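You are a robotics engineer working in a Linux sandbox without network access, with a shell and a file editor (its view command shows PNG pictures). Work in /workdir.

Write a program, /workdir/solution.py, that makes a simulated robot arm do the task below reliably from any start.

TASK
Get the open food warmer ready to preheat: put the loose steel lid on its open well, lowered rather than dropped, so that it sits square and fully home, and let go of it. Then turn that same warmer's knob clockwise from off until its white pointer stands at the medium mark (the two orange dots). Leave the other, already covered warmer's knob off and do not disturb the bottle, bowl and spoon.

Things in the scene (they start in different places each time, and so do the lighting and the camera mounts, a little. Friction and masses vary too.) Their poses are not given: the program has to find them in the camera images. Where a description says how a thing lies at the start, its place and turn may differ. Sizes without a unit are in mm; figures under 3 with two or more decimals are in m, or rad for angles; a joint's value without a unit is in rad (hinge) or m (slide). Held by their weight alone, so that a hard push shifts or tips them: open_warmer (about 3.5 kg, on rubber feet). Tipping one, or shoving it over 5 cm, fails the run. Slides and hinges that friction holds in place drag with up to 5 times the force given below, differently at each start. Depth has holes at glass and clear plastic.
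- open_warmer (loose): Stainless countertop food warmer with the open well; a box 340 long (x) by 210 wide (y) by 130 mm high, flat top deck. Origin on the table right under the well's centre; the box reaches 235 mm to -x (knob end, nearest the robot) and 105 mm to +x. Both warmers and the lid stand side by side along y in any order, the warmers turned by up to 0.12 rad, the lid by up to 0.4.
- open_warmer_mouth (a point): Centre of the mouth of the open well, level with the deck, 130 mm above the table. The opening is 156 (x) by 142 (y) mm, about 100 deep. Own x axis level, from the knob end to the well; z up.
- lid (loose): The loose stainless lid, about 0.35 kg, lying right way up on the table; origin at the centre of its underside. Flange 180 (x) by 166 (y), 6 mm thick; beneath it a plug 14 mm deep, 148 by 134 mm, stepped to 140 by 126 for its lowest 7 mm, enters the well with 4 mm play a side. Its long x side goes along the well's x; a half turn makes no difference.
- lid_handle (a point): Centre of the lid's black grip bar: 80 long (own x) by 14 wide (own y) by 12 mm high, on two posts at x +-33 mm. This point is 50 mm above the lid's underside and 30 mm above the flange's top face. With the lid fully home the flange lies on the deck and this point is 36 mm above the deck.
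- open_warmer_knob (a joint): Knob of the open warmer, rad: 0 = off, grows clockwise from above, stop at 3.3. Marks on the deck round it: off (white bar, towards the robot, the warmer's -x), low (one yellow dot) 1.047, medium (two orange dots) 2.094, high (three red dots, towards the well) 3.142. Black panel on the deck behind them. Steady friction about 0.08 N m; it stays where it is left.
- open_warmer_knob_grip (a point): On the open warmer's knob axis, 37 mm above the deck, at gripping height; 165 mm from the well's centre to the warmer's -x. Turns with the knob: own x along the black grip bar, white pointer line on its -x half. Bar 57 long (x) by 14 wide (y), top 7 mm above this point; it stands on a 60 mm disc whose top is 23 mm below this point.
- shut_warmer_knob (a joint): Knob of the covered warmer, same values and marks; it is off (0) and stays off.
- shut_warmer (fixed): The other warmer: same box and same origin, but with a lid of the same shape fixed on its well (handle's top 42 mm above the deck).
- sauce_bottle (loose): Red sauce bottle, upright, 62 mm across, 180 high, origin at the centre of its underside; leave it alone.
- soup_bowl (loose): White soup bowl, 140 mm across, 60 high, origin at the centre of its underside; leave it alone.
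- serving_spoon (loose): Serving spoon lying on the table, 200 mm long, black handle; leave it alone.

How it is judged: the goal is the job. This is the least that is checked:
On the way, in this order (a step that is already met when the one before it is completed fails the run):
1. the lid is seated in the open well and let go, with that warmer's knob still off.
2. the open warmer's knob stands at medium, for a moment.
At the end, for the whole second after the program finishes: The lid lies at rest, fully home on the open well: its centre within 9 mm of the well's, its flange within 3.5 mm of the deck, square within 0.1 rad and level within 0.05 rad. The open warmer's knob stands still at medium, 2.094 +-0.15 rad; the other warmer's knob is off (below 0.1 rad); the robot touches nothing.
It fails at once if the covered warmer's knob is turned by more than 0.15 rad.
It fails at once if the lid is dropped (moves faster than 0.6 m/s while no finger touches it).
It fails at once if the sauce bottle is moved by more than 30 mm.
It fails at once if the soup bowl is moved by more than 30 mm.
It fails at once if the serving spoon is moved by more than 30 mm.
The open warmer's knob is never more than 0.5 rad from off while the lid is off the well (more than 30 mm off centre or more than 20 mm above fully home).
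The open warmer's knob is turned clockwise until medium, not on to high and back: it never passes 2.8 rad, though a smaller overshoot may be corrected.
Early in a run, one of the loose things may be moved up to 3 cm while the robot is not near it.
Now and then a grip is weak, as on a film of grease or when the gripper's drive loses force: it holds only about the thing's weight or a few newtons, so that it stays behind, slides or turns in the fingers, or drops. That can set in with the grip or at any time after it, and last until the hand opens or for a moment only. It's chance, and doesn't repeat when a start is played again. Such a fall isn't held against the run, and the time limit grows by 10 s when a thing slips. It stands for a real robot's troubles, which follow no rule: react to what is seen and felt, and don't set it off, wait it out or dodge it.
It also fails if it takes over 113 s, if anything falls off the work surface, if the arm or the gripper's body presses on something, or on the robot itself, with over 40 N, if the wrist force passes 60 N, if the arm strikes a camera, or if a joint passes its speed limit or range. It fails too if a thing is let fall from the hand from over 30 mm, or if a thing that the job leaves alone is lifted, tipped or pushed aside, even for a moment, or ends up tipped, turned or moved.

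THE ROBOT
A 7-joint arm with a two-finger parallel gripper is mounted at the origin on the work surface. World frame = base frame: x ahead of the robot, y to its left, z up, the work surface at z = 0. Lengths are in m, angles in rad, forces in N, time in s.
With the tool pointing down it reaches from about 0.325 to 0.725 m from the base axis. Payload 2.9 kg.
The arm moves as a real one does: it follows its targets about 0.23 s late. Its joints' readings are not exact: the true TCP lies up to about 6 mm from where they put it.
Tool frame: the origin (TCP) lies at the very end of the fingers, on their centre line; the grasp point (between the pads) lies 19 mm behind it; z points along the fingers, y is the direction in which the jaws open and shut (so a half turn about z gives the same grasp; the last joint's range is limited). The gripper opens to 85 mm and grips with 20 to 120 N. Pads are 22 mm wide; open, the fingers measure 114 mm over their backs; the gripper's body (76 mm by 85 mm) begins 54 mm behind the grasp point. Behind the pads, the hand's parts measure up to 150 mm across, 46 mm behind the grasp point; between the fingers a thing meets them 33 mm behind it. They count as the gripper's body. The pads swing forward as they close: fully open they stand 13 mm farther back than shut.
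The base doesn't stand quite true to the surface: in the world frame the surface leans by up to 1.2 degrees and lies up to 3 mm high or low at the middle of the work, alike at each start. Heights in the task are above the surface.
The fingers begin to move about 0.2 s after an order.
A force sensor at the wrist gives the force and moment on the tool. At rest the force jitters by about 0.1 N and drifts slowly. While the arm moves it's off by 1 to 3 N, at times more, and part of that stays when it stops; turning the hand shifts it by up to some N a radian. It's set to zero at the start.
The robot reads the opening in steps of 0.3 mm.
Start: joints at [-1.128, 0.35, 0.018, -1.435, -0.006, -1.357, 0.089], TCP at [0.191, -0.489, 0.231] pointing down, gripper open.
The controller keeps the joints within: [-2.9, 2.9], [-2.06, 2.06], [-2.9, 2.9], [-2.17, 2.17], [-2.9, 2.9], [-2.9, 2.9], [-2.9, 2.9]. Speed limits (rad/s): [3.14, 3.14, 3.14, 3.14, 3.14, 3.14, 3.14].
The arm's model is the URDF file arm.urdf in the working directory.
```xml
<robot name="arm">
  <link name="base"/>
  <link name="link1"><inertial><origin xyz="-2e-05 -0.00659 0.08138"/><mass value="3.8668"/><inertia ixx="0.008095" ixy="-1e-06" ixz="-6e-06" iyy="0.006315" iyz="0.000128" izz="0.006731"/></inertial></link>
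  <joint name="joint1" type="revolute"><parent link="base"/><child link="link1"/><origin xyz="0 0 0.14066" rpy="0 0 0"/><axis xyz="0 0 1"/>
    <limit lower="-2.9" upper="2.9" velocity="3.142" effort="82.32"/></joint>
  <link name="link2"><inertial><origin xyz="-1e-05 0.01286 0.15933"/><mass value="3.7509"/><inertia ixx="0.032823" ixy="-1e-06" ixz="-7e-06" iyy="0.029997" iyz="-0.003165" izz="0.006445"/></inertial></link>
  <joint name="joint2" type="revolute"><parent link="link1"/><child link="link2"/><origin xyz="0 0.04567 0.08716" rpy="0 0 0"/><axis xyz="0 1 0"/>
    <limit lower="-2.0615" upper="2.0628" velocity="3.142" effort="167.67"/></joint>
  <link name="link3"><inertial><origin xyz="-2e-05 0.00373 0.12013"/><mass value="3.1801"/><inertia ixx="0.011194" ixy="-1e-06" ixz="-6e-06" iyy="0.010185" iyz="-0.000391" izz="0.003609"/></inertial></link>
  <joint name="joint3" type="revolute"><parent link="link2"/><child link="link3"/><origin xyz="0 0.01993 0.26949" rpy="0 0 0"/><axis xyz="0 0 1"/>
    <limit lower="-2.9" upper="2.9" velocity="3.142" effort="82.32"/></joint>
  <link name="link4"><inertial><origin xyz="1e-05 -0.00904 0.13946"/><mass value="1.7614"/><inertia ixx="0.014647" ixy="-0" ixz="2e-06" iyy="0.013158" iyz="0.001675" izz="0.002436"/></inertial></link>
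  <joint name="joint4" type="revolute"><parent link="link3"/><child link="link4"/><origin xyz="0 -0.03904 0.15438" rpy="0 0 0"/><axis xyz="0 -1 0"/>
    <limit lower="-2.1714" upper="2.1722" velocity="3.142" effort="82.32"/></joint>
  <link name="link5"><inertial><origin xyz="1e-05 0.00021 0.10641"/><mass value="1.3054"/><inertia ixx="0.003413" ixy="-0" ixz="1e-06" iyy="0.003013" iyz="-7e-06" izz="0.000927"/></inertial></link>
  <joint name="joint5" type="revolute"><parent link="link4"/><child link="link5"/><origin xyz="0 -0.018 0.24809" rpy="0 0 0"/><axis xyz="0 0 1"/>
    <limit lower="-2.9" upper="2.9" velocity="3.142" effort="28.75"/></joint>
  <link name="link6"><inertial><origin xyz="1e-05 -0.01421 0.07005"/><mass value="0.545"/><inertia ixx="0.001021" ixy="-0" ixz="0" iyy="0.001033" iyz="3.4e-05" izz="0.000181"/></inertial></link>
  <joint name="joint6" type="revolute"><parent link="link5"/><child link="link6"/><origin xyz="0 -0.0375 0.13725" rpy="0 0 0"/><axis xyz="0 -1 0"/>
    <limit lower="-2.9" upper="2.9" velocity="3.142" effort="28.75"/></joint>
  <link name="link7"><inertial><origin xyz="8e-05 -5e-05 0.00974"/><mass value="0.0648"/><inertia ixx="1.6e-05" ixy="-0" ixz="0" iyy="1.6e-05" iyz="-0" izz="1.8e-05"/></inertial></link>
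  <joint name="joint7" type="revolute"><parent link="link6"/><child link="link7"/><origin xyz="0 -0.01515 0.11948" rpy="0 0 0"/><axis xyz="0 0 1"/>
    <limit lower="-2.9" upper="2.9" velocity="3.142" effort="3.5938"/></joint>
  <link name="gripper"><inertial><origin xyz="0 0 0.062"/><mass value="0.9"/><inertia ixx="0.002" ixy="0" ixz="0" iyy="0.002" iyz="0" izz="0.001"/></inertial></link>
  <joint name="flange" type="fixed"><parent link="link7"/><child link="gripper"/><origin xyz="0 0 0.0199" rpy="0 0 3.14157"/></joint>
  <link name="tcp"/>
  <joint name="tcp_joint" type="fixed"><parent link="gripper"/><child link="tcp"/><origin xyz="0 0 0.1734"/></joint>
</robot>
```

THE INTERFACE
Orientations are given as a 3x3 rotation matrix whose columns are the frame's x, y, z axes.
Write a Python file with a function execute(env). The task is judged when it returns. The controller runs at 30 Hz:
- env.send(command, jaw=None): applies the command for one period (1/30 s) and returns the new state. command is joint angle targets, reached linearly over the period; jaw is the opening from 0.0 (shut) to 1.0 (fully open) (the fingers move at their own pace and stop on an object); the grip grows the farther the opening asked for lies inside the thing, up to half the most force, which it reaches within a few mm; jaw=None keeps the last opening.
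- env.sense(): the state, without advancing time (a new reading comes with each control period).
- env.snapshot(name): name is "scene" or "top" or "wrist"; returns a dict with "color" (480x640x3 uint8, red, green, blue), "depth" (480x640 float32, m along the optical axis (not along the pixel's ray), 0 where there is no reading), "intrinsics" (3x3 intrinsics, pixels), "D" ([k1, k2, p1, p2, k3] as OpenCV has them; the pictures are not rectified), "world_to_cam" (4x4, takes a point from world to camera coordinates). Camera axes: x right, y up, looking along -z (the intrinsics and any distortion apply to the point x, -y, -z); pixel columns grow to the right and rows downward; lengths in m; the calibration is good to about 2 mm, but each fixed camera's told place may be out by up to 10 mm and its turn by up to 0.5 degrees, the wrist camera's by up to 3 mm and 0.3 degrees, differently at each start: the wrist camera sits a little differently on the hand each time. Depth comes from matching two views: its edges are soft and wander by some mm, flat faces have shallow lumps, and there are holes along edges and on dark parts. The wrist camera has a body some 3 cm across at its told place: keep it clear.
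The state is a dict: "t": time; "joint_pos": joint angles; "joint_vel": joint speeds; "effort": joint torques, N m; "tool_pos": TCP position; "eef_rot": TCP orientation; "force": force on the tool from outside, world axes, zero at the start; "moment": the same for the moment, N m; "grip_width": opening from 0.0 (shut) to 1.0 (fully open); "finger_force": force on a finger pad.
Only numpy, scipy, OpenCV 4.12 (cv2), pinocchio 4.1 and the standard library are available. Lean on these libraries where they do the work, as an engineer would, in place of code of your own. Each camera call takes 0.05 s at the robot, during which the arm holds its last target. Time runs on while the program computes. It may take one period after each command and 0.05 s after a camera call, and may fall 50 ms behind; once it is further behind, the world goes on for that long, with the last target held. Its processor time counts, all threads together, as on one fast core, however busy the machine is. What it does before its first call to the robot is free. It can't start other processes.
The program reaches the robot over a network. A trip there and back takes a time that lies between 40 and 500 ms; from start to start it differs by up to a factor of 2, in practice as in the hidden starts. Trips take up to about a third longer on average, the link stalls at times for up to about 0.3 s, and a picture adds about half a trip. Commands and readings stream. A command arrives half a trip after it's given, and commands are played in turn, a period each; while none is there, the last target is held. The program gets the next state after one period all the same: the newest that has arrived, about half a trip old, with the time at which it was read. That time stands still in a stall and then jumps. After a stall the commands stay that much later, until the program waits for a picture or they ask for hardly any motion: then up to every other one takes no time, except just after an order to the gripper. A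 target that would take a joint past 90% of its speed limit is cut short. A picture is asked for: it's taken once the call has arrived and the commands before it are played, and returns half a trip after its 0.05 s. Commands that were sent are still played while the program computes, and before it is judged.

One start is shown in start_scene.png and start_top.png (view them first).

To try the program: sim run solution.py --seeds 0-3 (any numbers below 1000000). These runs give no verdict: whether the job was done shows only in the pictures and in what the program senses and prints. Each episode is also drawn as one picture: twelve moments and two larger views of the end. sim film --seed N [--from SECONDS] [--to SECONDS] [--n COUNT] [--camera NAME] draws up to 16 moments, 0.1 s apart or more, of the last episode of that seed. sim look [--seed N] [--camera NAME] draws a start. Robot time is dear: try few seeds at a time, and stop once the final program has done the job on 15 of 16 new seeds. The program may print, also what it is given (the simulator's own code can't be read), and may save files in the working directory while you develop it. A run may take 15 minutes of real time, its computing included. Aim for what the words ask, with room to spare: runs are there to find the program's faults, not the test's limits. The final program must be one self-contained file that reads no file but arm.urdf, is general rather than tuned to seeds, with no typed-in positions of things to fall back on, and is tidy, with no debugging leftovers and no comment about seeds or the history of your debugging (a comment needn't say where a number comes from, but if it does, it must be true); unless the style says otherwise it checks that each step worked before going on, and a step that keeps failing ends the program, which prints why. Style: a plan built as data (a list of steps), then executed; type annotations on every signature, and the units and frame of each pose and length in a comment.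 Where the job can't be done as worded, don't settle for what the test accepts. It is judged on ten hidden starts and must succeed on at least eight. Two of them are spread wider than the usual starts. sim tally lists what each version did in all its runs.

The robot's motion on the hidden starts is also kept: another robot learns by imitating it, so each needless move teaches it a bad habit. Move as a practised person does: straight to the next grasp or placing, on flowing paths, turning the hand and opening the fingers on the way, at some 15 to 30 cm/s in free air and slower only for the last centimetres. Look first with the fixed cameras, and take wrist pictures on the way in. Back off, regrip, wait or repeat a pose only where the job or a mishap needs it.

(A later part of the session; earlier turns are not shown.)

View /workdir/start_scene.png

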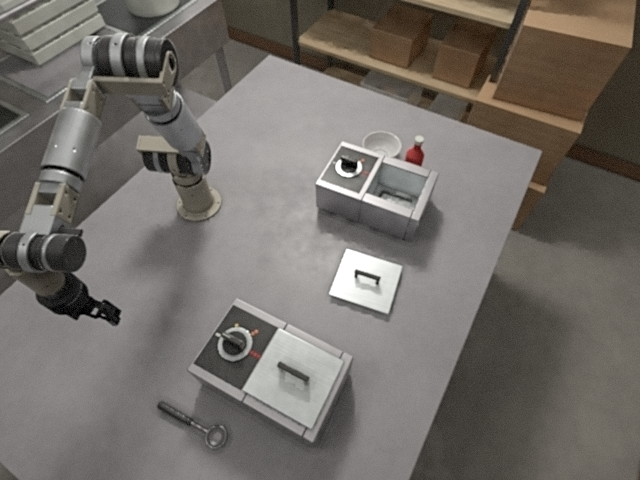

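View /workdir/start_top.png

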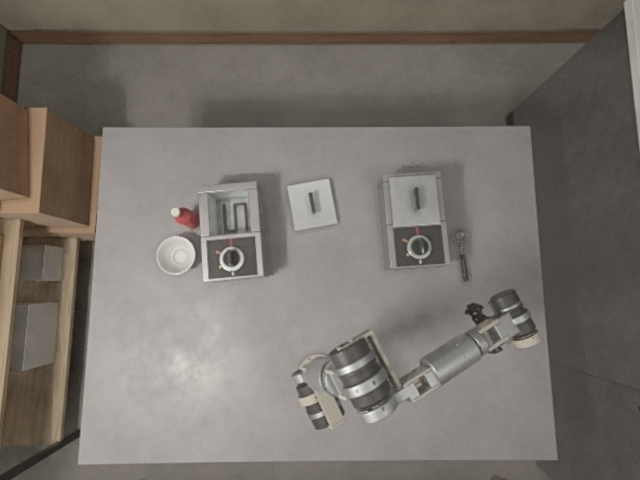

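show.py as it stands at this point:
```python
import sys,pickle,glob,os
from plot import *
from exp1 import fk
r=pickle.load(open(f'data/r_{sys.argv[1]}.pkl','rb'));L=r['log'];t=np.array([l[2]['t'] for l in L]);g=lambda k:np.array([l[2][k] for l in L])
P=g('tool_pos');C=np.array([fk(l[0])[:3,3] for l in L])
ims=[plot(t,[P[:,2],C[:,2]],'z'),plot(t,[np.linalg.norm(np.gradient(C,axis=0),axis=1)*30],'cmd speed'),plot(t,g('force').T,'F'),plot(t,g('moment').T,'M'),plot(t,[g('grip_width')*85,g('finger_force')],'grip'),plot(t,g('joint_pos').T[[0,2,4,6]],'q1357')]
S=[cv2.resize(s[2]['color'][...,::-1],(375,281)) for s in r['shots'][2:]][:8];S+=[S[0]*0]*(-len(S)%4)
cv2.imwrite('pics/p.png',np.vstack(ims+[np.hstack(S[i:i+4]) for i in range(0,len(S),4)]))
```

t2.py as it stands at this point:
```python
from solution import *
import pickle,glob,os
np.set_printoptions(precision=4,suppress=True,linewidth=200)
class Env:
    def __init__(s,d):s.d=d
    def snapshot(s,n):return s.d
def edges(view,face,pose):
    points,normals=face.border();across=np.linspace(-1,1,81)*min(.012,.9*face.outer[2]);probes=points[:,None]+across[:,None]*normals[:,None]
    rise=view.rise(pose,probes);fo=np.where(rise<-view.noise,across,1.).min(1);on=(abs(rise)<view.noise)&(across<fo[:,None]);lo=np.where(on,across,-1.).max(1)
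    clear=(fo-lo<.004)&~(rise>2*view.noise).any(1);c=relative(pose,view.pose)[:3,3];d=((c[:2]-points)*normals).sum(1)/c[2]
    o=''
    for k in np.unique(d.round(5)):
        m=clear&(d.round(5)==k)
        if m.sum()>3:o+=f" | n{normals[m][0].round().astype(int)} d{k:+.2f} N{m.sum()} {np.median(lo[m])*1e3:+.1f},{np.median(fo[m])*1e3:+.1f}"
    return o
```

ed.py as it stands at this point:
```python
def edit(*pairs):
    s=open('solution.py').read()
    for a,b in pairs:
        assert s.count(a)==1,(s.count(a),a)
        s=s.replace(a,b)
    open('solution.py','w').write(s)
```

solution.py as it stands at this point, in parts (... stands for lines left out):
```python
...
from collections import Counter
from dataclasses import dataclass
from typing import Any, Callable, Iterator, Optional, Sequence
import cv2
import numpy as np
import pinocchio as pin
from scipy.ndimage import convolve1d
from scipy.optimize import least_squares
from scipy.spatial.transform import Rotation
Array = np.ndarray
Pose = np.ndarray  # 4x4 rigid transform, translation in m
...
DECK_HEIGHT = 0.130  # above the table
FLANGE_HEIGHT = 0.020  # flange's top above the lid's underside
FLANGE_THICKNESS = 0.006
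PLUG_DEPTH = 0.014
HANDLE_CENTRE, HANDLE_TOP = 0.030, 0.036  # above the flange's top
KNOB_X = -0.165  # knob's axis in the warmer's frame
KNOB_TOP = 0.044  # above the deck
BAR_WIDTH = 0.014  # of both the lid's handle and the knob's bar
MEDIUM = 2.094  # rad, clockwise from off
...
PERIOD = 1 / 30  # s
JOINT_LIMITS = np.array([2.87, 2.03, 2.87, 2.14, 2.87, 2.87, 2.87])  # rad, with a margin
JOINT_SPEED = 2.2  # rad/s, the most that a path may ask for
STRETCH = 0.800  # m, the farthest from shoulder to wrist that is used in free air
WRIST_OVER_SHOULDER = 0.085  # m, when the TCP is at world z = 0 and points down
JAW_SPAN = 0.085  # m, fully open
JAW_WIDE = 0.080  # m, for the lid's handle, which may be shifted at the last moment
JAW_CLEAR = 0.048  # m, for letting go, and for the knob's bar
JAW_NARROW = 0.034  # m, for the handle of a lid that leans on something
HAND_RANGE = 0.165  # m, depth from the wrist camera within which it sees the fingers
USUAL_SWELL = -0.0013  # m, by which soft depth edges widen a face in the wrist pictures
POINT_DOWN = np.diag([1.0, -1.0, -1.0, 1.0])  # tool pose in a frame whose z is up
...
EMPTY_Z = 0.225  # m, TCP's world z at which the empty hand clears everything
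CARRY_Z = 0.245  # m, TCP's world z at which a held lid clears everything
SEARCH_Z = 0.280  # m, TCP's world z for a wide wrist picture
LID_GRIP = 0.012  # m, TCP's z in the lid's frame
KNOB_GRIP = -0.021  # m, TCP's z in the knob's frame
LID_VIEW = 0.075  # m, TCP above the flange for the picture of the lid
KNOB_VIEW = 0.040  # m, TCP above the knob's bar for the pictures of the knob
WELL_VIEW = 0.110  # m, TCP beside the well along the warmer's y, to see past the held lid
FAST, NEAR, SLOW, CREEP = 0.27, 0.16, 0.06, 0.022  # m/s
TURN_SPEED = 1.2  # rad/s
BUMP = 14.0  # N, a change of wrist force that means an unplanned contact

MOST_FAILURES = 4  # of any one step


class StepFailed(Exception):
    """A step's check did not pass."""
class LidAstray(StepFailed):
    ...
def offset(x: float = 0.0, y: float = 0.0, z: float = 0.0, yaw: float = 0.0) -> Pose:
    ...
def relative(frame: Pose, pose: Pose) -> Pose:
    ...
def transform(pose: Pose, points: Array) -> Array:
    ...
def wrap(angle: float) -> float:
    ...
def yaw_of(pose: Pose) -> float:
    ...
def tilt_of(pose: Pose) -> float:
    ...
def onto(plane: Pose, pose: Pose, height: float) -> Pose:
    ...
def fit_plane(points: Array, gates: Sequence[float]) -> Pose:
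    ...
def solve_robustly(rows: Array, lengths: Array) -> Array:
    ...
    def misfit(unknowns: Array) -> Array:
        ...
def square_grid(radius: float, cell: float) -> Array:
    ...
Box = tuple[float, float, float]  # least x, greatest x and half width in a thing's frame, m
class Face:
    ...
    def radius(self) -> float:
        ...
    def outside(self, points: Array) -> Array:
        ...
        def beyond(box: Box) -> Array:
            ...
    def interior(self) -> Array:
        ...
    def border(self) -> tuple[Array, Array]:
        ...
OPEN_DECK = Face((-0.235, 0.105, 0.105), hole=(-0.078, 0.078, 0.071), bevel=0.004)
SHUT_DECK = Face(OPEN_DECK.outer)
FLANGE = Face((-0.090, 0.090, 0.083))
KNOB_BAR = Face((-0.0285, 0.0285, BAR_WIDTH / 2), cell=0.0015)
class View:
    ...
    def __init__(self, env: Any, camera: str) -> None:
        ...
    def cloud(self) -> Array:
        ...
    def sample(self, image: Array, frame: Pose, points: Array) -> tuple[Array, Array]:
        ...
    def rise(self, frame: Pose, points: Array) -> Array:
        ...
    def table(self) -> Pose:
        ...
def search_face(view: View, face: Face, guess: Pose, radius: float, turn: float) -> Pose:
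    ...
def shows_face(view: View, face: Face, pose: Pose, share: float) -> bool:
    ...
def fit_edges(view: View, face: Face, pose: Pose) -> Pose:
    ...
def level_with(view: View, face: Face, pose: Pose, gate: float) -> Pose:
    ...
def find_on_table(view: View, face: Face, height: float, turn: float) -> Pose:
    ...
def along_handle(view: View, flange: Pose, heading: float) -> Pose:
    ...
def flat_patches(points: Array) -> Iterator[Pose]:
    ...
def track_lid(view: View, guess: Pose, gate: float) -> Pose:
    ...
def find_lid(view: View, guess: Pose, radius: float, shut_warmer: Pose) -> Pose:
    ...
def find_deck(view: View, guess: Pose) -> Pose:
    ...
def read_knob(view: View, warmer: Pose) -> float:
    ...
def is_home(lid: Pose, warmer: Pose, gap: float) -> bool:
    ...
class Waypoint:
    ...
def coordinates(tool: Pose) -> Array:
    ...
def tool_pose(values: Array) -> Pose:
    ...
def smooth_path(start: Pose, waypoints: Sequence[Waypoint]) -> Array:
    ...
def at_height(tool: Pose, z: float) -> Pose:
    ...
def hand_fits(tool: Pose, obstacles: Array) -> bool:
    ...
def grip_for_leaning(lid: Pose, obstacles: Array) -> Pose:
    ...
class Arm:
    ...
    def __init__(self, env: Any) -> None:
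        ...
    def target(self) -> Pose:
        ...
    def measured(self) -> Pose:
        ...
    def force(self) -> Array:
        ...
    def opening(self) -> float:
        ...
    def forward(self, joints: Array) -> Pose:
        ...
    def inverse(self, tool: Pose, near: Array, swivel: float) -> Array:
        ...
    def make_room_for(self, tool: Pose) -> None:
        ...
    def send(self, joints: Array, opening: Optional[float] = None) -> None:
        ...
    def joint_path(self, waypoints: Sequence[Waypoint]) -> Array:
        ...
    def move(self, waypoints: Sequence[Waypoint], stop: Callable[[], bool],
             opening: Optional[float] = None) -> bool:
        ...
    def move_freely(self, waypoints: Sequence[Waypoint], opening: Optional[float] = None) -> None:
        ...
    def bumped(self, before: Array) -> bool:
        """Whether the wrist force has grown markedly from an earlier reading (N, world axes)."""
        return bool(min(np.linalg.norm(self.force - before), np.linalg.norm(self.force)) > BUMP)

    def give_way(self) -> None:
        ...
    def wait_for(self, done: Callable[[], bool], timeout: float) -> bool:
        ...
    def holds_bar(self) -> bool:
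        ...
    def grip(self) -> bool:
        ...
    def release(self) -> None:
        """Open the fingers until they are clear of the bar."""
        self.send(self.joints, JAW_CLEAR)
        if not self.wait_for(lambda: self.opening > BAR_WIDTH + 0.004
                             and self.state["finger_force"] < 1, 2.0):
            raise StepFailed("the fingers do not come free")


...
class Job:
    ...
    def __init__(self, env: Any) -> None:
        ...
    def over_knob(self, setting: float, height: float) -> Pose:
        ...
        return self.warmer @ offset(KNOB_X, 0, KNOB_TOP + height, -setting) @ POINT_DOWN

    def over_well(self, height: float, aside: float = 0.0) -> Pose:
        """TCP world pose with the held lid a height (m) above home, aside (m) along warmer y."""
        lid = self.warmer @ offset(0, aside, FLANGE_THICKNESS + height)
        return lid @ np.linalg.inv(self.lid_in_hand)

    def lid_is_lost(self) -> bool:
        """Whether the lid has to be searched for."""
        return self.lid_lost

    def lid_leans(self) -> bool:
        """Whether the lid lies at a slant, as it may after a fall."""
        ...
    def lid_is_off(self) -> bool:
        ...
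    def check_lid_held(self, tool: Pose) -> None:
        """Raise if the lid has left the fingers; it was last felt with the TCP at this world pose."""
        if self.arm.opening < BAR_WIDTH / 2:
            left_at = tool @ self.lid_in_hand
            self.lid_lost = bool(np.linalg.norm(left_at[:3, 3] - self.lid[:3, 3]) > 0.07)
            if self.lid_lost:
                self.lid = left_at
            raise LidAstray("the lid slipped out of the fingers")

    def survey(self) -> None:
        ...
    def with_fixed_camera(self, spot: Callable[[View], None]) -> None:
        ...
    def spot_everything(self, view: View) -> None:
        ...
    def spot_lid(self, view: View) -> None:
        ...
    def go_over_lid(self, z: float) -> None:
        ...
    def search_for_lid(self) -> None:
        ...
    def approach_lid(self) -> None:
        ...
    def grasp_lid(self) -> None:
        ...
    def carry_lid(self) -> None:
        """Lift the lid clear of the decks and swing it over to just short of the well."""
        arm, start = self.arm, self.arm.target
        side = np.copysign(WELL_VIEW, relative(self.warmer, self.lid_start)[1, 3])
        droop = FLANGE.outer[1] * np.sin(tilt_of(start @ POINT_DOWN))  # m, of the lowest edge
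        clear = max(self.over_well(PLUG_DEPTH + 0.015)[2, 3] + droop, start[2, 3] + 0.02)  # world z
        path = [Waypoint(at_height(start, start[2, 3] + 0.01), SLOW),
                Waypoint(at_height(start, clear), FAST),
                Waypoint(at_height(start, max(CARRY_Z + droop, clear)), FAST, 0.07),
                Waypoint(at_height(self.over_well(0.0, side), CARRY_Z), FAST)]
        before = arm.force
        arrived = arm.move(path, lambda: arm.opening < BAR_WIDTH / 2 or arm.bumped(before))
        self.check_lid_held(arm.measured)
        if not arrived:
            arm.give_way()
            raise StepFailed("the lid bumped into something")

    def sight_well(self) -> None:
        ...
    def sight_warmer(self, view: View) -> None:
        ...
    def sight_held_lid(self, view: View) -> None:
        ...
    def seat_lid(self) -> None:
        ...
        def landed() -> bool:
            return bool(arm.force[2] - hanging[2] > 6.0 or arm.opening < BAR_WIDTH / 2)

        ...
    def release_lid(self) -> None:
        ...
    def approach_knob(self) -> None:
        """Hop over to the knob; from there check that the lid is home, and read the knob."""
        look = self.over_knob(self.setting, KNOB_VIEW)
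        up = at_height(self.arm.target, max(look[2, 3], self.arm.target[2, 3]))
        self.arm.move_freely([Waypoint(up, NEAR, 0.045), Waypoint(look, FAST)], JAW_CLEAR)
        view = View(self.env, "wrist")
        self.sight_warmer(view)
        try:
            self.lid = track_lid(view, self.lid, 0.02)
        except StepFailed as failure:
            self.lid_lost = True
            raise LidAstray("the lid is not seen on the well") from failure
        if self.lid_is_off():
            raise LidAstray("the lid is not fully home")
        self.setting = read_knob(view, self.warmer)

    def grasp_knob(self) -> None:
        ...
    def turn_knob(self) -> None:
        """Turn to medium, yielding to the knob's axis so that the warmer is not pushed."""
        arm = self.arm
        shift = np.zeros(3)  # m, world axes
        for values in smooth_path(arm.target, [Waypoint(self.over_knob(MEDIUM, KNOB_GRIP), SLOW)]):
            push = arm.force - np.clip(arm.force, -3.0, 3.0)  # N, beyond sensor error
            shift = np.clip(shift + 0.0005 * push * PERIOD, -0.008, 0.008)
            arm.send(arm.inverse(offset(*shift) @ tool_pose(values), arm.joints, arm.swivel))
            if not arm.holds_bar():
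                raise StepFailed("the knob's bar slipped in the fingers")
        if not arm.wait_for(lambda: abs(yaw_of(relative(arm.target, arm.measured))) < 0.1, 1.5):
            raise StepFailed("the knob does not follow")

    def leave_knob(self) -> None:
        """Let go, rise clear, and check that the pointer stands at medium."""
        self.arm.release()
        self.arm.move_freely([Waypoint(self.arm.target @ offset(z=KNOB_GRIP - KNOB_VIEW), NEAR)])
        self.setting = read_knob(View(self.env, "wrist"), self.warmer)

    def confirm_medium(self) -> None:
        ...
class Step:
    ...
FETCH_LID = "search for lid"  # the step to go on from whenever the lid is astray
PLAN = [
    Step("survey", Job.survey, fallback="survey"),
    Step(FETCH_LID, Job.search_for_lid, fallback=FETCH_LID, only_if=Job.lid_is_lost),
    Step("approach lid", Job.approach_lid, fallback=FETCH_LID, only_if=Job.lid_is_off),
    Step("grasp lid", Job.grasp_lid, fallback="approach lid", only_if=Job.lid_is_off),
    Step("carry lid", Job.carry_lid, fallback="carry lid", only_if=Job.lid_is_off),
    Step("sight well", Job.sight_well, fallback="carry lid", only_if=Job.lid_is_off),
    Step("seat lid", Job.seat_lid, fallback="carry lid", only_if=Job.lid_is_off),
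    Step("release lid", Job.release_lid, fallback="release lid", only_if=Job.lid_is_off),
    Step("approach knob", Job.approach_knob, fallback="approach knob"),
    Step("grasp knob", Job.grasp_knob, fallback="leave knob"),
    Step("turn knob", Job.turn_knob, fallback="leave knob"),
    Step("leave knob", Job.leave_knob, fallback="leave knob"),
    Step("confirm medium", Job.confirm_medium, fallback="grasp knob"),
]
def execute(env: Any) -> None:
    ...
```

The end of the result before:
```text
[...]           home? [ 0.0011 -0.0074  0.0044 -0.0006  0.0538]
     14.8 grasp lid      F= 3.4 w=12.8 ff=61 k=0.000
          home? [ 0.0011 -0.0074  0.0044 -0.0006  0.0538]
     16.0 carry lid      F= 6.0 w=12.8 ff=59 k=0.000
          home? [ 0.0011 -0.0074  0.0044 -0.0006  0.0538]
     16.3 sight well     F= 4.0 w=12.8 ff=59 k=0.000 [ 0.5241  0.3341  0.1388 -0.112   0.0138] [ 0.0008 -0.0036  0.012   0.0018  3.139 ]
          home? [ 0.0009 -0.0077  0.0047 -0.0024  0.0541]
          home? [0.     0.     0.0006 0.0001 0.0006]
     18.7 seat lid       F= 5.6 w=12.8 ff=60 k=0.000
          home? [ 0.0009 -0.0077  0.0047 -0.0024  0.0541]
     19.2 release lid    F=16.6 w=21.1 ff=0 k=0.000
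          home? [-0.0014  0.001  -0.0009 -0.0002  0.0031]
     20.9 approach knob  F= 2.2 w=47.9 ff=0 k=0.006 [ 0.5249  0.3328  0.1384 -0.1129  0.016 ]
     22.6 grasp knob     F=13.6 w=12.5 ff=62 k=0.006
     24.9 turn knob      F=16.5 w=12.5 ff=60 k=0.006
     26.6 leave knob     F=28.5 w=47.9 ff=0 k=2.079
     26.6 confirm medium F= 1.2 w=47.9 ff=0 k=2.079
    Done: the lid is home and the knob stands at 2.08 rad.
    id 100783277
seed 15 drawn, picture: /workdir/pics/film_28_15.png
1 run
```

```bash
cd /workdir; python3 show.py 100783277; cat > t6.py <<'E'
from t2 import *
# camera offset in the tool frame, from the knob seen before and after the turn; versus cues available earlier
ims=[]
for fn in sorted(glob.glob('data/r_*'),key=os.path.getmtime):
    r=pickle.load(open(fn,'rb'));S={n:s for n,t,s in r['steps']};P={n:s for n,c,s in r['shots']}
    if 'leave knob' not in S:continue
    s=S['leave knob'];K=[];R=[]
    for n in ('approach knob','leave knob'):
        v=View(Env(P[n]),'wrist');K.append((fit_edges(v,OPEN_DECK,find_deck(v,s['warmer']))@offset(KNOB_X))[:2,3]);R.append((v.pose@np.linalg.inv(s['camera_mount']))[:2,:2])
    e=np.linalg.solve(R[0]-R[1],K[0]-K[1])
    F=np.array([l[2]['force'] for l in r['log'][-110:]])
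    print(fn,(e*1e3).round(1),(s['lid_in_hand'][1,3]*1e3).round(1),'Fxy',np.linalg.norm(F[:,:2],axis=1).max().round(1),'Fz',F[:,2].max().round(1))
E
python3 t6.py
```

View /workdir/pics/p.png

```text
data/r_113498782.pkl [-2.1 -2.9] -2.3 Fxy 7.9 Fz 11.3
data/r_104255503.pkl [-2.5 -0.3] 0.6 Fxy 11.6 Fz 19.4
data/r_93431227.pkl [-0.6 -1.4] -0.6 Fxy 6.2 Fz 7.7
data/r_90562894.pkl [ 1.5 -0.1] 0.3 Fxy 3.8 Fz 6.9
data/r_87181736.pkl [-2.8 -0.1] -0.2 Fxy 12.7 Fz 10.3
data/r_98353398.pkl [-1.2 -0.4] 0.5 Fxy 6.9 Fz 10.5
data/r_98897072.pkl [-1.3 -1.8] -1.3 Fxy 10.3 Fz 7.9
data/r_90409832.pkl [-1.  -1.5] -1.7 Fxy 7.1 Fz 14.6
data/r_100698028.pkl [-0.2  0.5] 0.7 Fxy 5.6 Fz 7.0
data/r_89988117.pkl [-2.  -2.8] -2.6 Fxy 12.9 Fz 7.3
data/r_106262209.pkl [-3.3  0.4] 0.1 Fxy 13.7 Fz 7.1
data/r_80910187.pkl [-1.  -0.1] -0.3 Fxy 7.7 Fz 7.8
data/r_100783277.pkl [-0.5 -3.6] -3.6 Fxy 11.9 Fz 11.9
```

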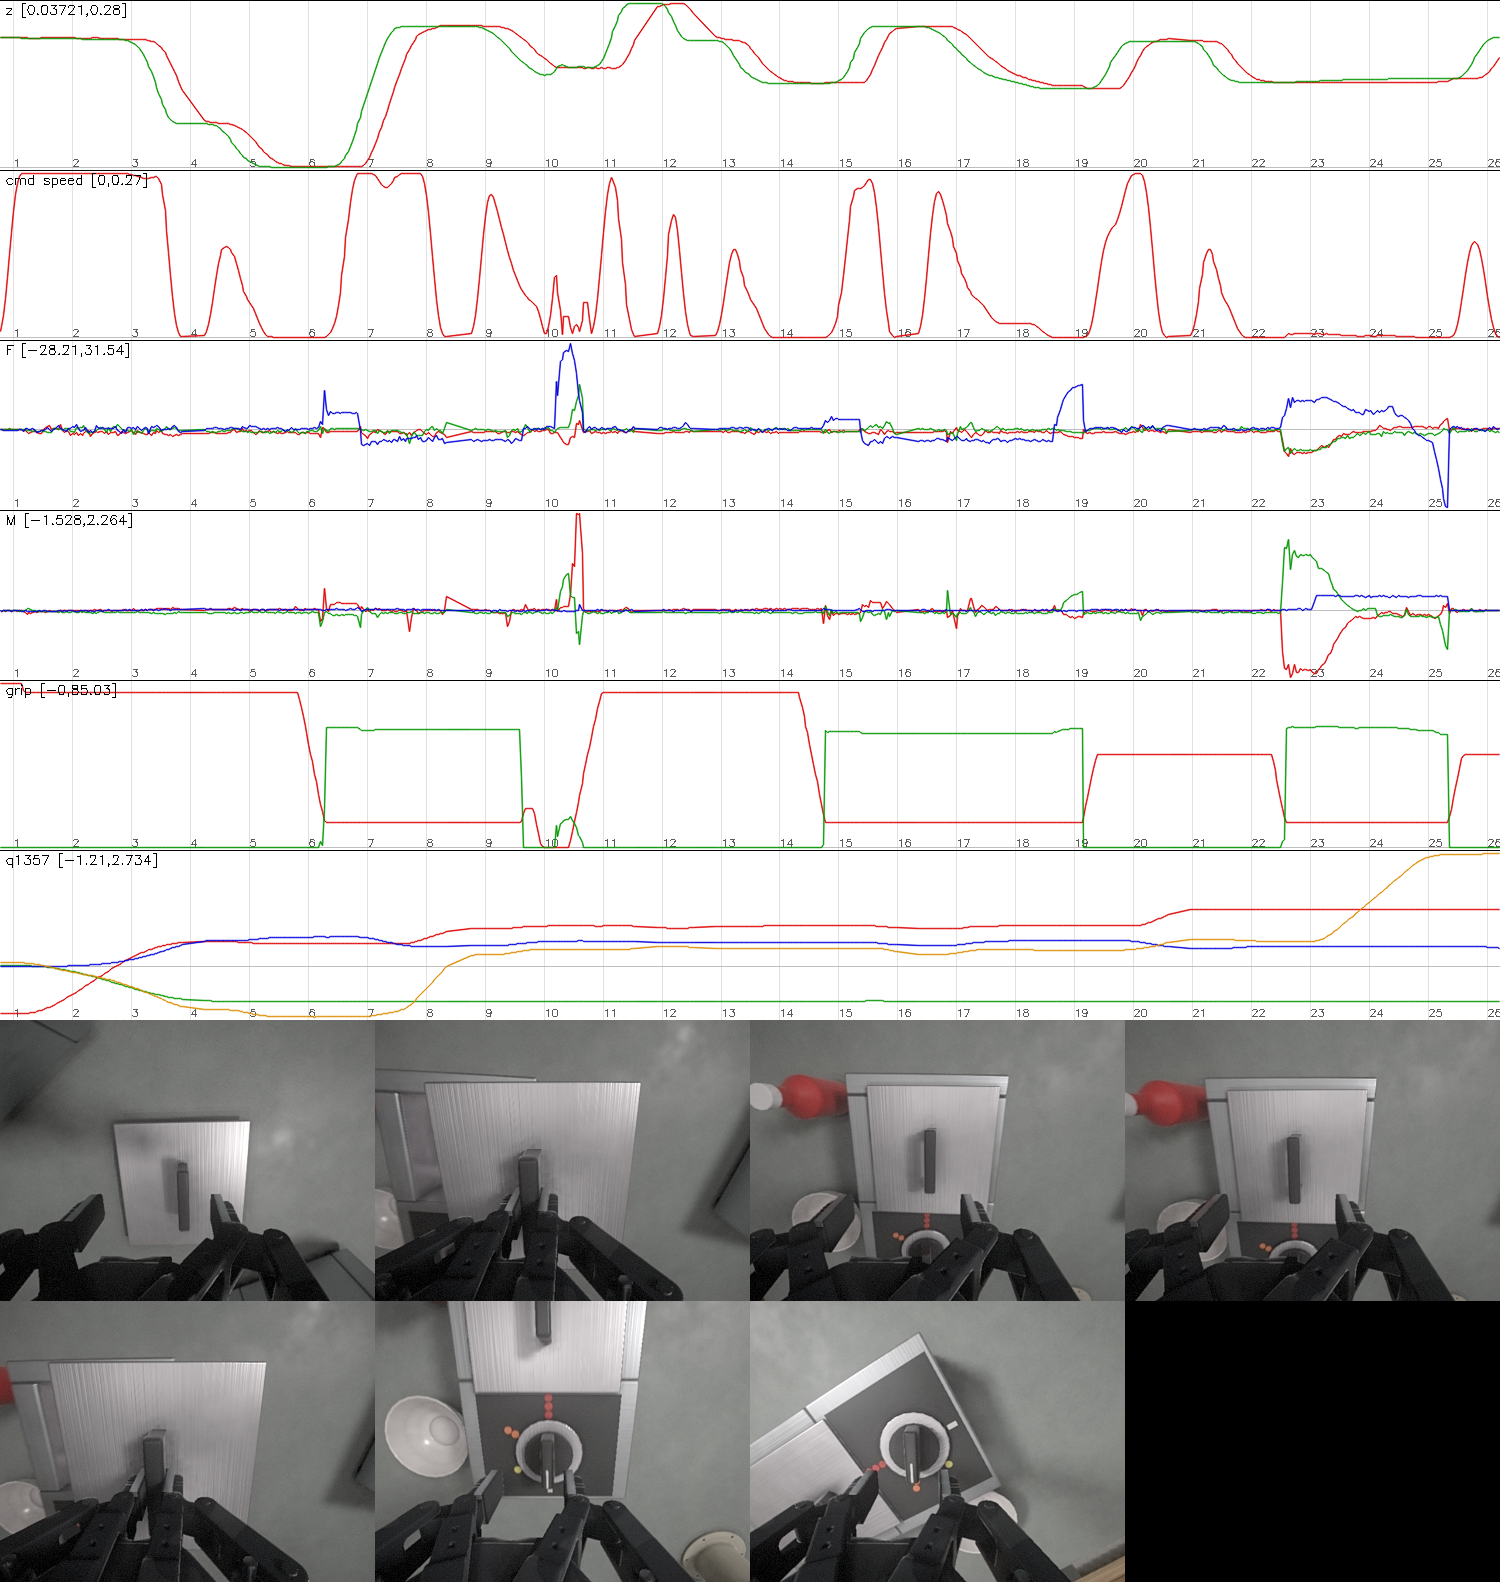

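```bash
cd /workdir; python3 - <<'E'
from ed import edit
edit(
('yielding to the knob\'s axis so that','yielding sideways so that'),
('np.zeros(3)  # m, world axes','np.zeros(2)  # m, world x and y'),
('push = arm.force - np.clip(arm.force, -3.0, 3.0)','push = arm.force[:2] - np.clip(arm.force[:2], -3.0, 3.0)'),
('''        return bool(min(np.linalg.norm(self.force - before), np.linalg.norm(self.force)) > BUMP)
''','''        return bool(np.linalg.norm(self.force) - np.linalg.norm(before) > BUMP)
'''),
('BUMP = 14.0  # N, a change of','BUMP = 12.0  # N, a rise in'),
('        if self.arm.opening < BAR_WIDTH / 2:','        if not self.arm.holds_bar():'),
('lambda: arm.opening < BAR_WIDTH / 2 or','lambda: not arm.holds_bar() or'),
('> 6.0 or arm.opening < BAR_WIDTH / 2)','> 6.0 or not arm.holds_bar())'),
('''    def lid_is_lost(''','''    def centred_view(self) -> View:
        """A wrist picture, corrected by how far off centre it showed the gripped handle."""
        view = View(self.env, "wrist")
        view.pose = view.pose @ relative(offset(y=self.lid_in_hand[1, 3]) @ self.camera_mount,
                                         self.camera_mount)
        return view

    def lid_is_lost('''),
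('''JAW_CLEAR)
        view = View(self.env, "wrist")''','''JAW_CLEAR)
        view = self.centred_view()'''),
('read_knob(View(self.env, "wrist"),','read_knob(self.centred_view(),'),
)
E
cat solution.py tail.py > dev.py; sim run dev.py --seeds 15-17 | grep -v confirm; awk 'length>100{print FILENAME":"FNR": "length}' solution.py; sed -n '/^class Job/,$p' solution.py
```

```text
seed 15: ran (20.37 s, 0.1 s of it while the program computed)
  peaks (forces smoothed over 0.04 s; joint_speed as a share of its limit): {'wrist_N': 15.17, 'joint_speed': 0.51}
  printed:
      0.7 survey         F= 0.2 w=85.0 ff=0 k=0.000 [ 0.521   0.3382  0.1402 -0.0999  0.0149] [0.5652 0.0447 0.0261 0.7854 0.0149]
      4.2 approach lid   F= 3.3 w=80.0 ff=0 k=0.000 [0.5485 0.0108 0.0252 0.8188 0.0079]
      6.2 grasp lid      F= 2.7 w=12.5 ff=60 k=0.000
      8.3 carry lid      F= 7.5 w=12.5 ff=61 k=0.000
      8.6 sight well     F= 4.0 w=12.5 ff=61 k=0.000 [ 0.5243  0.3339  0.139  -0.1112  0.0136] [ 0.0003 -0.0036  0.0124  0.0001  3.1379]
          home? [-0.0002  0.0004  0.0003  0.0009  0.0011]
     11.1 seat lid       F= 9.5 w=12.5 ff=62 k=0.000
     11.6 release lid    F=14.6 w=19.8 ff=0 k=0.000
          home? [-0.0015  0.0015 -0.0009  0.0024  0.003 ]
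     13.3 approach knob  F= 3.1 w=47.9 ff=0 k=-0.001 [ 0.5246  0.3291  0.1382 -0.1133  0.0161]
     15.0 grasp knob     F= 4.0 w=12.5 ff=62 k=-0.001
     17.4 turn knob      F=16.3 w=12.5 ff=64 k=-0.001
     19.0 leave knob     F=15.3 w=47.9 ff=0 k=2.061
    Done: the lid is home and the knob stands at 2.06 rad.
    id 100783277
seed 16: ran (23.62 s, 0.11 s of it while the program computed)
  peaks (forces smoothed over 0.04 s; joint_speed as a share of its limit): {'wrist_N': 10.68, 'joint_speed': 0.39}
  printed:
      0.9 survey         F= 0.2 w=85.0 ff=0 k=0.000 [ 0.6604 -0.1705  0.1352 -0.05    0.0047] [ 0.5301  0.3799  0.0275 -0.4418  0.0047]
      5.5 approach lid   F= 2.8 w=80.0 ff=0 k=0.000 [ 0.5384  0.4209  0.0313 -0.4636  0.01  ]
      7.7 grasp lid      F= 2.0 w=12.5 ff=61 k=0.000
     10.7 carry lid      F= 6.9 w=12.5 ff=61 k=0.000
     11.2 sight well     F= 3.8 w=12.5 ff=61 k=0.000 [ 0.6681 -0.1657  0.1368 -0.0376  0.0038] [ 0.0001 -0.0011  0.0124  0.0007  3.1412]
          home? [ 0.     -0.0001 -0.0014  0.0001  0.0005]
     13.8 seat lid       F= 4.3 w=12.5 ff=62 k=0.000
     14.4 release lid    F=10.0 w=18.6 ff=0 k=0.000
          home? [-0.0009  0.0003 -0.001   0.0015  0.0048]
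     16.2 approach knob  F= 2.5 w=47.9 ff=0 k=-0.009 [ 0.6671 -0.1672  0.136  -0.0394  0.0033]
     18.0 grasp knob     F= 7.6 w=12.8 ff=45 k=-0.009
     20.4 turn knob      F=10.7 w=12.3 ff=64 k=-0.009
     22.2 leave knob     F= 8.7 w=47.9 ff=0 k=2.064
    Done: the lid is home and the knob stands at 2.06 rad.
    id 102201522
seed 17: ran (21.77 s, 0.13 s of it while the program computed)
  peaks (forces smoothed over 0.04 s; joint_speed as a share of its limit): {'wrist_N': 24.99, 'joint_speed': 0.54}
  printed:
      1.0 survey         F= 0.2 w=85.0 ff=0 k=0.000 [ 0.5309  0.3785  0.1251 -0.0499  0.0144] [0.5551 0.1299 0.0119 0.7363 0.0144]
      4.9 approach lid   F= 2.8 w=80.0 ff=0 k=0.000 [0.5705 0.1158 0.028  0.7002 0.0078]
      6.9 grasp lid      F= 1.7 w=12.5 ff=58 k=0.000
      8.7 carry lid      F= 7.3 w=12.5 ff=61 k=0.000
      9.2 sight well     F= 4.6 w=12.5 ff=61 k=0.000 [ 0.5603  0.384   0.1413 -0.0367  0.0089] [-0.0012 -0.0012  0.0127  0.0044  3.1391]
          home? [-0.      0.0001  0.0001  0.0005  0.0008]
     11.8 seat lid       F= 5.5 w=12.5 ff=61 k=0.000
     12.3 release lid    F=13.8 w=19.6 ff=0 k=0.000
          home? [-0.002  -0.0012 -0.0007  0.0017  0.0024]
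     14.2 approach knob  F= 1.9 w=47.9 ff=0 k=0.009 [ 0.561   0.3832  0.142  -0.037   0.0103]
     16.0 grasp knob     F= 3.9 w=12.3 ff=63 k=0.009
     18.5 turn knob      F=25.2 w=12.3 ff=66 k=0.009
     20.3 leave knob     F=25.6 w=47.9 ff=0 k=2.078
    Done: the lid is home and the knob stands at 2.08 rad.
    id 96828190
seed 15 drawn, picture: /workdir/pics/film_31_15.png
seed 16 drawn, picture: /workdir/pics/film_31_16.png
seed 17 drawn, picture: /workdir/pics/film_31_17.png
3 run
solution.py:435: 103
solution.py:473: 102
solution.py:668: 102
solution.py:704: 102
class Job:
    """What is known about the scene, and the steps that act on it."""

    camera_mount: Pose  # wrist camera in the tool frame
    warmer: Pose  # the open warmer, world frame
    shut_warmer: Pose  # world frame
    lid: Pose  # where the lid was last seen or felt, world frame
    lid_start: Pose  # where the lid lay at first, world frame
    lid_in_hand: Pose  # lid in the tool frame
    round_lid: Array  # m, world points seen on the way to the lid

    def __init__(self, env: Any) -> None:
        self.env = env
        self.arm = Arm(env)
        self.lid_lost = False  # if so, self.lid only tells where to start looking
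        self.setting = 0.0  # rad, the knob as last seen or felt

    def over_knob(self, setting: float, height: float) -> Pose:
        """TCP world pose in line with the bar at a setting (rad), a height (m) above its top."""
        return self.warmer @ offset(KNOB_X, 0, KNOB_TOP + height, -setting) @ POINT_DOWN

    def over_well(self, height: float, aside: float = 0.0) -> Pose:
        """TCP world pose with the held lid a height (m) above home, aside (m) along warmer y."""
        lid = self.warmer @ offset(0, aside, FLANGE_THICKNESS + height)
        return lid @ np.linalg.inv(self.lid_in_hand)

    def centred_view(self) -> View:
        """A wrist picture, corrected by how far off centre it showed the gripped handle."""
        view = View(self.env, "wrist")
        view.pose = view.pose @ relative(offset(y=self.lid_in_hand[1, 3]) @ self.camera_mount,
                                         self.camera_mount)
        return view

    def lid_is_lost(self) -> bool:
        """Whether the lid has to be searched for."""
        return self.lid_lost

    def lid_leans(self) -> bool:
        """Whether the lid lies at a slant, as it may after a fall."""
        return tilt_of(self.lid) > 0.15

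    def lid_is_off(self) -> bool:
        """Whether the lid has yet to be put home."""
        return not is_home(self.lid, self.warmer, 0.003)

    def check_lid_held(self, tool: Pose) -> None:
        """Raise if the lid has left the fingers; it was last felt with the TCP at this world pose."""
        if not self.arm.holds_bar():
            left_at = tool @ self.lid_in_hand
            self.lid_lost = bool(np.linalg.norm(left_at[:3, 3] - self.lid[:3, 3]) > 0.07)
            if self.lid_lost:
                self.lid = left_at
            raise LidAstray("the lid slipped out of the fingers")

    def survey(self) -> None:
        """Find both warmers and the lid with a fixed camera."""
        self.camera_mount = relative(self.arm.measured, View(self.env, "wrist").pose)
        self.with_fixed_camera(self.spot_everything)
        self.lid_start = self.lid
        self.arm.make_room_for(self.over_knob(MEDIUM, KNOB_GRIP))

    def with_fixed_camera(self, spot: Callable[[View], None]) -> None:
        """Look with the top camera, or with the scene camera if that shows too little."""
        try:
            spot(View(self.env, "top"))
        except StepFailed:
            spot(View(self.env, "scene"))

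    def spot_everything(self, view: View) -> None:
        """Take the rough poses of the warmers and the lid from a fixed camera's picture."""
        self.warmer = find_on_table(view, OPEN_DECK, DECK_HEIGHT, 0.6)
        self.shut_warmer = find_on_table(view, SHUT_DECK, DECK_HEIGHT + FLANGE_THICKNESS / 2, 0.6)
        self.spot_lid(view)

    def spot_lid(self, view: View) -> None:
        """Take the lid's rough pose from a fixed camera's picture."""
        flange = find_on_table(view, FLANGE, FLANGE_HEIGHT, np.pi / 2)
        # Of the two ways to hold the handle, take the one that spares the wrist the most turning.
        heading = 0.25 * yaw_of(self.arm.target) + 0.75 * yaw_of(self.warmer)
        self.lid = along_handle(view, flange, heading)

    def go_over_lid(self, z: float) -> None:
        """Bring the empty hand to world height z (m) over the lid, setting the fingers on the way."""
        start = self.arm.target
        goal = at_height(offset(*self.lid[:3, 3], yaw_of(self.lid)) @ POINT_DOWN, z)
        path = [Waypoint(goal, FAST)]
        if np.linalg.norm((goal - start)[:2, 3]) > 0.04:
            crossing = max(EMPTY_Z, z)
            path.insert(0, Waypoint(at_height(goal, crossing), FAST, 0.12))
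            if start[2, 3] < EMPTY_Z - 0.015:
                path.insert(0, Waypoint(at_height(start, crossing), FAST, 0.04))
        self.arm.move_freely(path, JAW_WIDE)

    def search_for_lid(self) -> None:
        """Find a lid that has fallen: from above where it was lost, else with a fixed camera."""
        self.go_over_lid(SEARCH_Z)
        try:
            self.lid = find_lid(View(self.env, "wrist"), self.lid, 0.28, self.shut_warmer)
        except StepFailed:
            try:
                self.with_fixed_camera(self.spot_lid)
            except StepFailed as failure:
                raise StepFailed("no camera sees the lid lying with its handle up") from failure
        self.lid_lost = False

    def approach_lid(self) -> None:
        """Come in over the lid and measure it from there."""
        self.go_over_lid(SEARCH_Z if self.lid_leans() else self.lid[2, 3] + LID_VIEW)
        view = View(self.env, "wrist")
        self.round_lid = view.cloud()
        try:
            self.lid = find_lid(view, self.lid, 0.11, self.shut_warmer)
        except StepFailed:
            self.lid_lost = True
            raise

    def grasp_lid(self) -> None:
        """Come down round the middle of the handle and close."""
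        grip = offset(z=LID_GRIP) @ POINT_DOWN  # TCP in the lid's frame
        self.lid_in_hand = np.linalg.inv(grip)
        tool, run_in, opening = self.lid @ grip, 0.05, JAW_WIDE  # world pose, m, m
        if self.lid_leans():
            tool, run_in, opening = grip_for_leaning(self.lid, self.round_lid), 0.11, JAW_NARROW
        self.arm.move_freely([Waypoint(tool @ offset(z=-run_in), NEAR, 0.025),
                              Waypoint(tool @ offset(z=-0.020), NEAR),
                              Waypoint(tool, SLOW)], opening)
        if not self.arm.grip():
            self.arm.release()
            raise StepFailed("the fingers missed the handle")

    def carry_lid(self) -> None:
        """Lift the lid clear of the decks and swing it over to just short of the well."""
        arm, start = self.arm, self.arm.target
        side = np.copysign(WELL_VIEW, relative(self.warmer, self.lid_start)[1, 3])
        droop = FLANGE.outer[1] * np.sin(tilt_of(start @ POINT_DOWN))  # m, of the lowest edge
        clear = max(self.over_well(PLUG_DEPTH + 0.015)[2, 3] + droop, start[2, 3] + 0.02)  # world z
        path = [Waypoint(at_height(start, start[2, 3] + 0.01), SLOW),
                Waypoint(at_height(start, clear), FAST),
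                Waypoint(at_height(start, max(CARRY_Z + droop, clear)), FAST, 0.07),
                Waypoint(at_height(self.over_well(0.0, side), CARRY_Z), FAST)]
        before = arm.force
        arrived = arm.move(path, lambda: not arm.holds_bar() or arm.bumped(before))
        self.check_lid_held(arm.measured)
        if not arrived:
            arm.give_way()
            raise StepFailed("the lid bumped into something")

    def sight_well(self) -> None:
        """Measure the well and the held lid in one picture, so that the camera's errors cancel."""
        view = View(self.env, "wrist")
        self.sight_held_lid(view)
        self.sight_warmer(view)

    def sight_warmer(self, view: View) -> None:
        """Measure the open warmer; if that fails, its rough pose still aims the next picture."""
        self.warmer = find_deck(view, self.warmer)
        self.warmer = fit_edges(view, OPEN_DECK, self.warmer)

    def sight_held_lid(self, view: View) -> None:
        """Measure how the lid sits in the fingers."""
        self.arm.state = self.env.sense()
        tool = view.pose @ np.linalg.inv(self.camera_mount)
        self.check_lid_held(tool)
        self.lid_in_hand = relative(tool, track_lid(view, tool @ self.lid_in_hand, 0.028))

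    def seat_lid(self) -> None:
        """Lower the lid into the well until the deck takes its weight."""
        arm, hanging = self.arm, self.arm.force

        def landed() -> bool:
            return bool(arm.force[2] - hanging[2] > 6.0 or not arm.holds_bar())

        path = [Waypoint(self.over_well(PLUG_DEPTH + 0.055), FAST, 0.07),
                Waypoint(self.over_well(PLUG_DEPTH + 0.020), NEAR / 2),
                Waypoint(self.over_well(PLUG_DEPTH + 0.002), SLOW),
                Waypoint(self.over_well(-0.004), CREEP)]
        if arm.move(path, landed):
            arm.wait_for(landed, 0.9)
        self.check_lid_held(arm.measured)
        if not is_home(arm.measured @ self.lid_in_hand, self.warmer, 0.0025):
            arm.give_way()
            self.sight_held_lid(View(self.env, "wrist"))
            if not is_home(arm.measured @ self.lid_in_hand, self.warmer, 0.003):
                raise StepFailed("the lid does not go fully home")

    def release_lid(self) -> None:
        """Let go of the seated lid."""
        self.lid = self.arm.measured @ self.lid_in_hand
        self.arm.release()

    def approach_knob(self) -> None:
        """Hop over to the knob; from there check that the lid is home, and read the knob."""
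        look = self.over_knob(self.setting, KNOB_VIEW)
        up = at_height(self.arm.target, max(look[2, 3], self.arm.target[2, 3]))
        self.arm.move_freely([Waypoint(up, NEAR, 0.045), Waypoint(look, FAST)], JAW_CLEAR)
        view = self.centred_view()
        self.sight_warmer(view)
        try:
            self.lid = track_lid(view, self.lid, 0.02)
        except StepFailed as failure:
            self.lid_lost = True
            raise LidAstray("the lid is not seen on the well") from failure
        if self.lid_is_off():
            raise LidAstray("the lid is not fully home")
        self.setting = read_knob(view, self.warmer)

    def grasp_knob(self) -> None:
        """Come down round the knob's bar and close."""
        self.arm.move_freely([Waypoint(self.over_knob(self.setting, 0.015), NEAR, 0.015),
                              Waypoint(self.over_knob(self.setting, -0.003), NEAR),
                              Waypoint(self.over_knob(self.setting, KNOB_GRIP), SLOW)])
        if not self.arm.grip():
            raise StepFailed("the fingers missed the knob's bar")

    def turn_knob(self) -> None:
        """Turn to medium, yielding sideways so that the warmer is not pushed."""
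        arm = self.arm
        shift = np.zeros(2)  # m, world x and y
        for values in smooth_path(arm.target, [Waypoint(self.over_knob(MEDIUM, KNOB_GRIP), SLOW)]):
            push = arm.force[:2] - np.clip(arm.force[:2], -3.0, 3.0)  # N, beyond sensor error
            shift = np.clip(shift + 0.0005 * push * PERIOD, -0.008, 0.008)
            arm.send(arm.inverse(offset(*shift) @ tool_pose(values), arm.joints, arm.swivel))
            if not arm.holds_bar():
                raise StepFailed("the knob's bar slipped in the fingers")
        if not arm.wait_for(lambda: abs(yaw_of(relative(arm.target, arm.measured))) < 0.1, 1.5):
            raise StepFailed("the knob does not follow")

    def leave_knob(self) -> None:
        """Let go, rise clear, and check that the pointer stands at medium."""
        self.arm.release()
        self.arm.move_freely([Waypoint(self.arm.target @ offset(z=KNOB_GRIP - KNOB_VIEW), NEAR)])
        self.setting = read_knob(self.centred_view(), self.warmer)

    def confirm_medium(self) -> None:
        """Check the reading of the knob."""
        if abs(self.setting - MEDIUM) > 0.08:
            raise StepFailed(f"the knob stands at {self.setting:.2f} rad")


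@dataclass(frozen=True)
class Step:
    """One entry of the plan; the action raises StepFailed if its check does not pass."""
    name: str
    action: Callable[[Job], None]
    fallback: str  # the step to go on from after a failure
    only_if: Optional[Callable[[Job], bool]] = None  # the step is passed over unless this holds


FETCH_LID = "search for lid"  # the step to go on from whenever the lid is astray
PLAN = [
    Step("survey", Job.survey, fallback="survey"),
    Step(FETCH_LID, Job.search_for_lid, fallback=FETCH_LID, only_if=Job.lid_is_lost),
    Step("approach lid", Job.approach_lid, fallback=FETCH_LID, only_if=Job.lid_is_off),
    Step("grasp lid", Job.grasp_lid, fallback="approach lid", only_if=Job.lid_is_off),
    Step("carry lid", Job.carry_lid, fallback="carry lid", only_if=Job.lid_is_off),
    Step("sight well", Job.sight_well, fallback="carry lid", only_if=Job.lid_is_off),
    Step("seat lid", Job.seat_lid, fallback="carry lid", only_if=Job.lid_is_off),
    Step("release lid", Job.release_lid, fallback="release lid", only_if=Job.lid_is_off),
    Step("approach knob", Job.approach_knob, fallback="approach knob"),
    Step("grasp knob", Job.grasp_knob, fallback="leave knob"),
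    Step("turn knob", Job.turn_knob, fallback="leave knob"),
    Step("leave knob", Job.leave_knob, fallback="leave knob"),
    Step("confirm medium", Job.confirm_medium, fallback="grasp knob"),
]


def execute(env: Any) -> None:
    """Work through PLAN, falling back on a failure and giving up on a step that keeps failing."""
    cv2.setNumThreads(1)
    job = Job(env)
    names = [step.name for step in PLAN]
    failures: Counter[str] = Counter()
    index = 0
    while index < len(PLAN):
        step = PLAN[index]
        try:
            if step.only_if is None or step.only_if(job):
                step.action(job)
            index += 1
        except StepFailed as failure:
            failures[step.name] += 1
            if failures[step.name] >= MOST_FAILURES:
                print(f"Giving up: '{step.name}' keeps failing: {failure}.")
                return
            resume = FETCH_LID if isinstance(failure, LidAstray) else step.fallback
            print(f"'{step.name}' failed: {failure}; going on from '{resume}'.")
            index = names.index(resume)
    print(f"Done: the lid is home and the knob stands at {job.setting:.2f} rad.")
```

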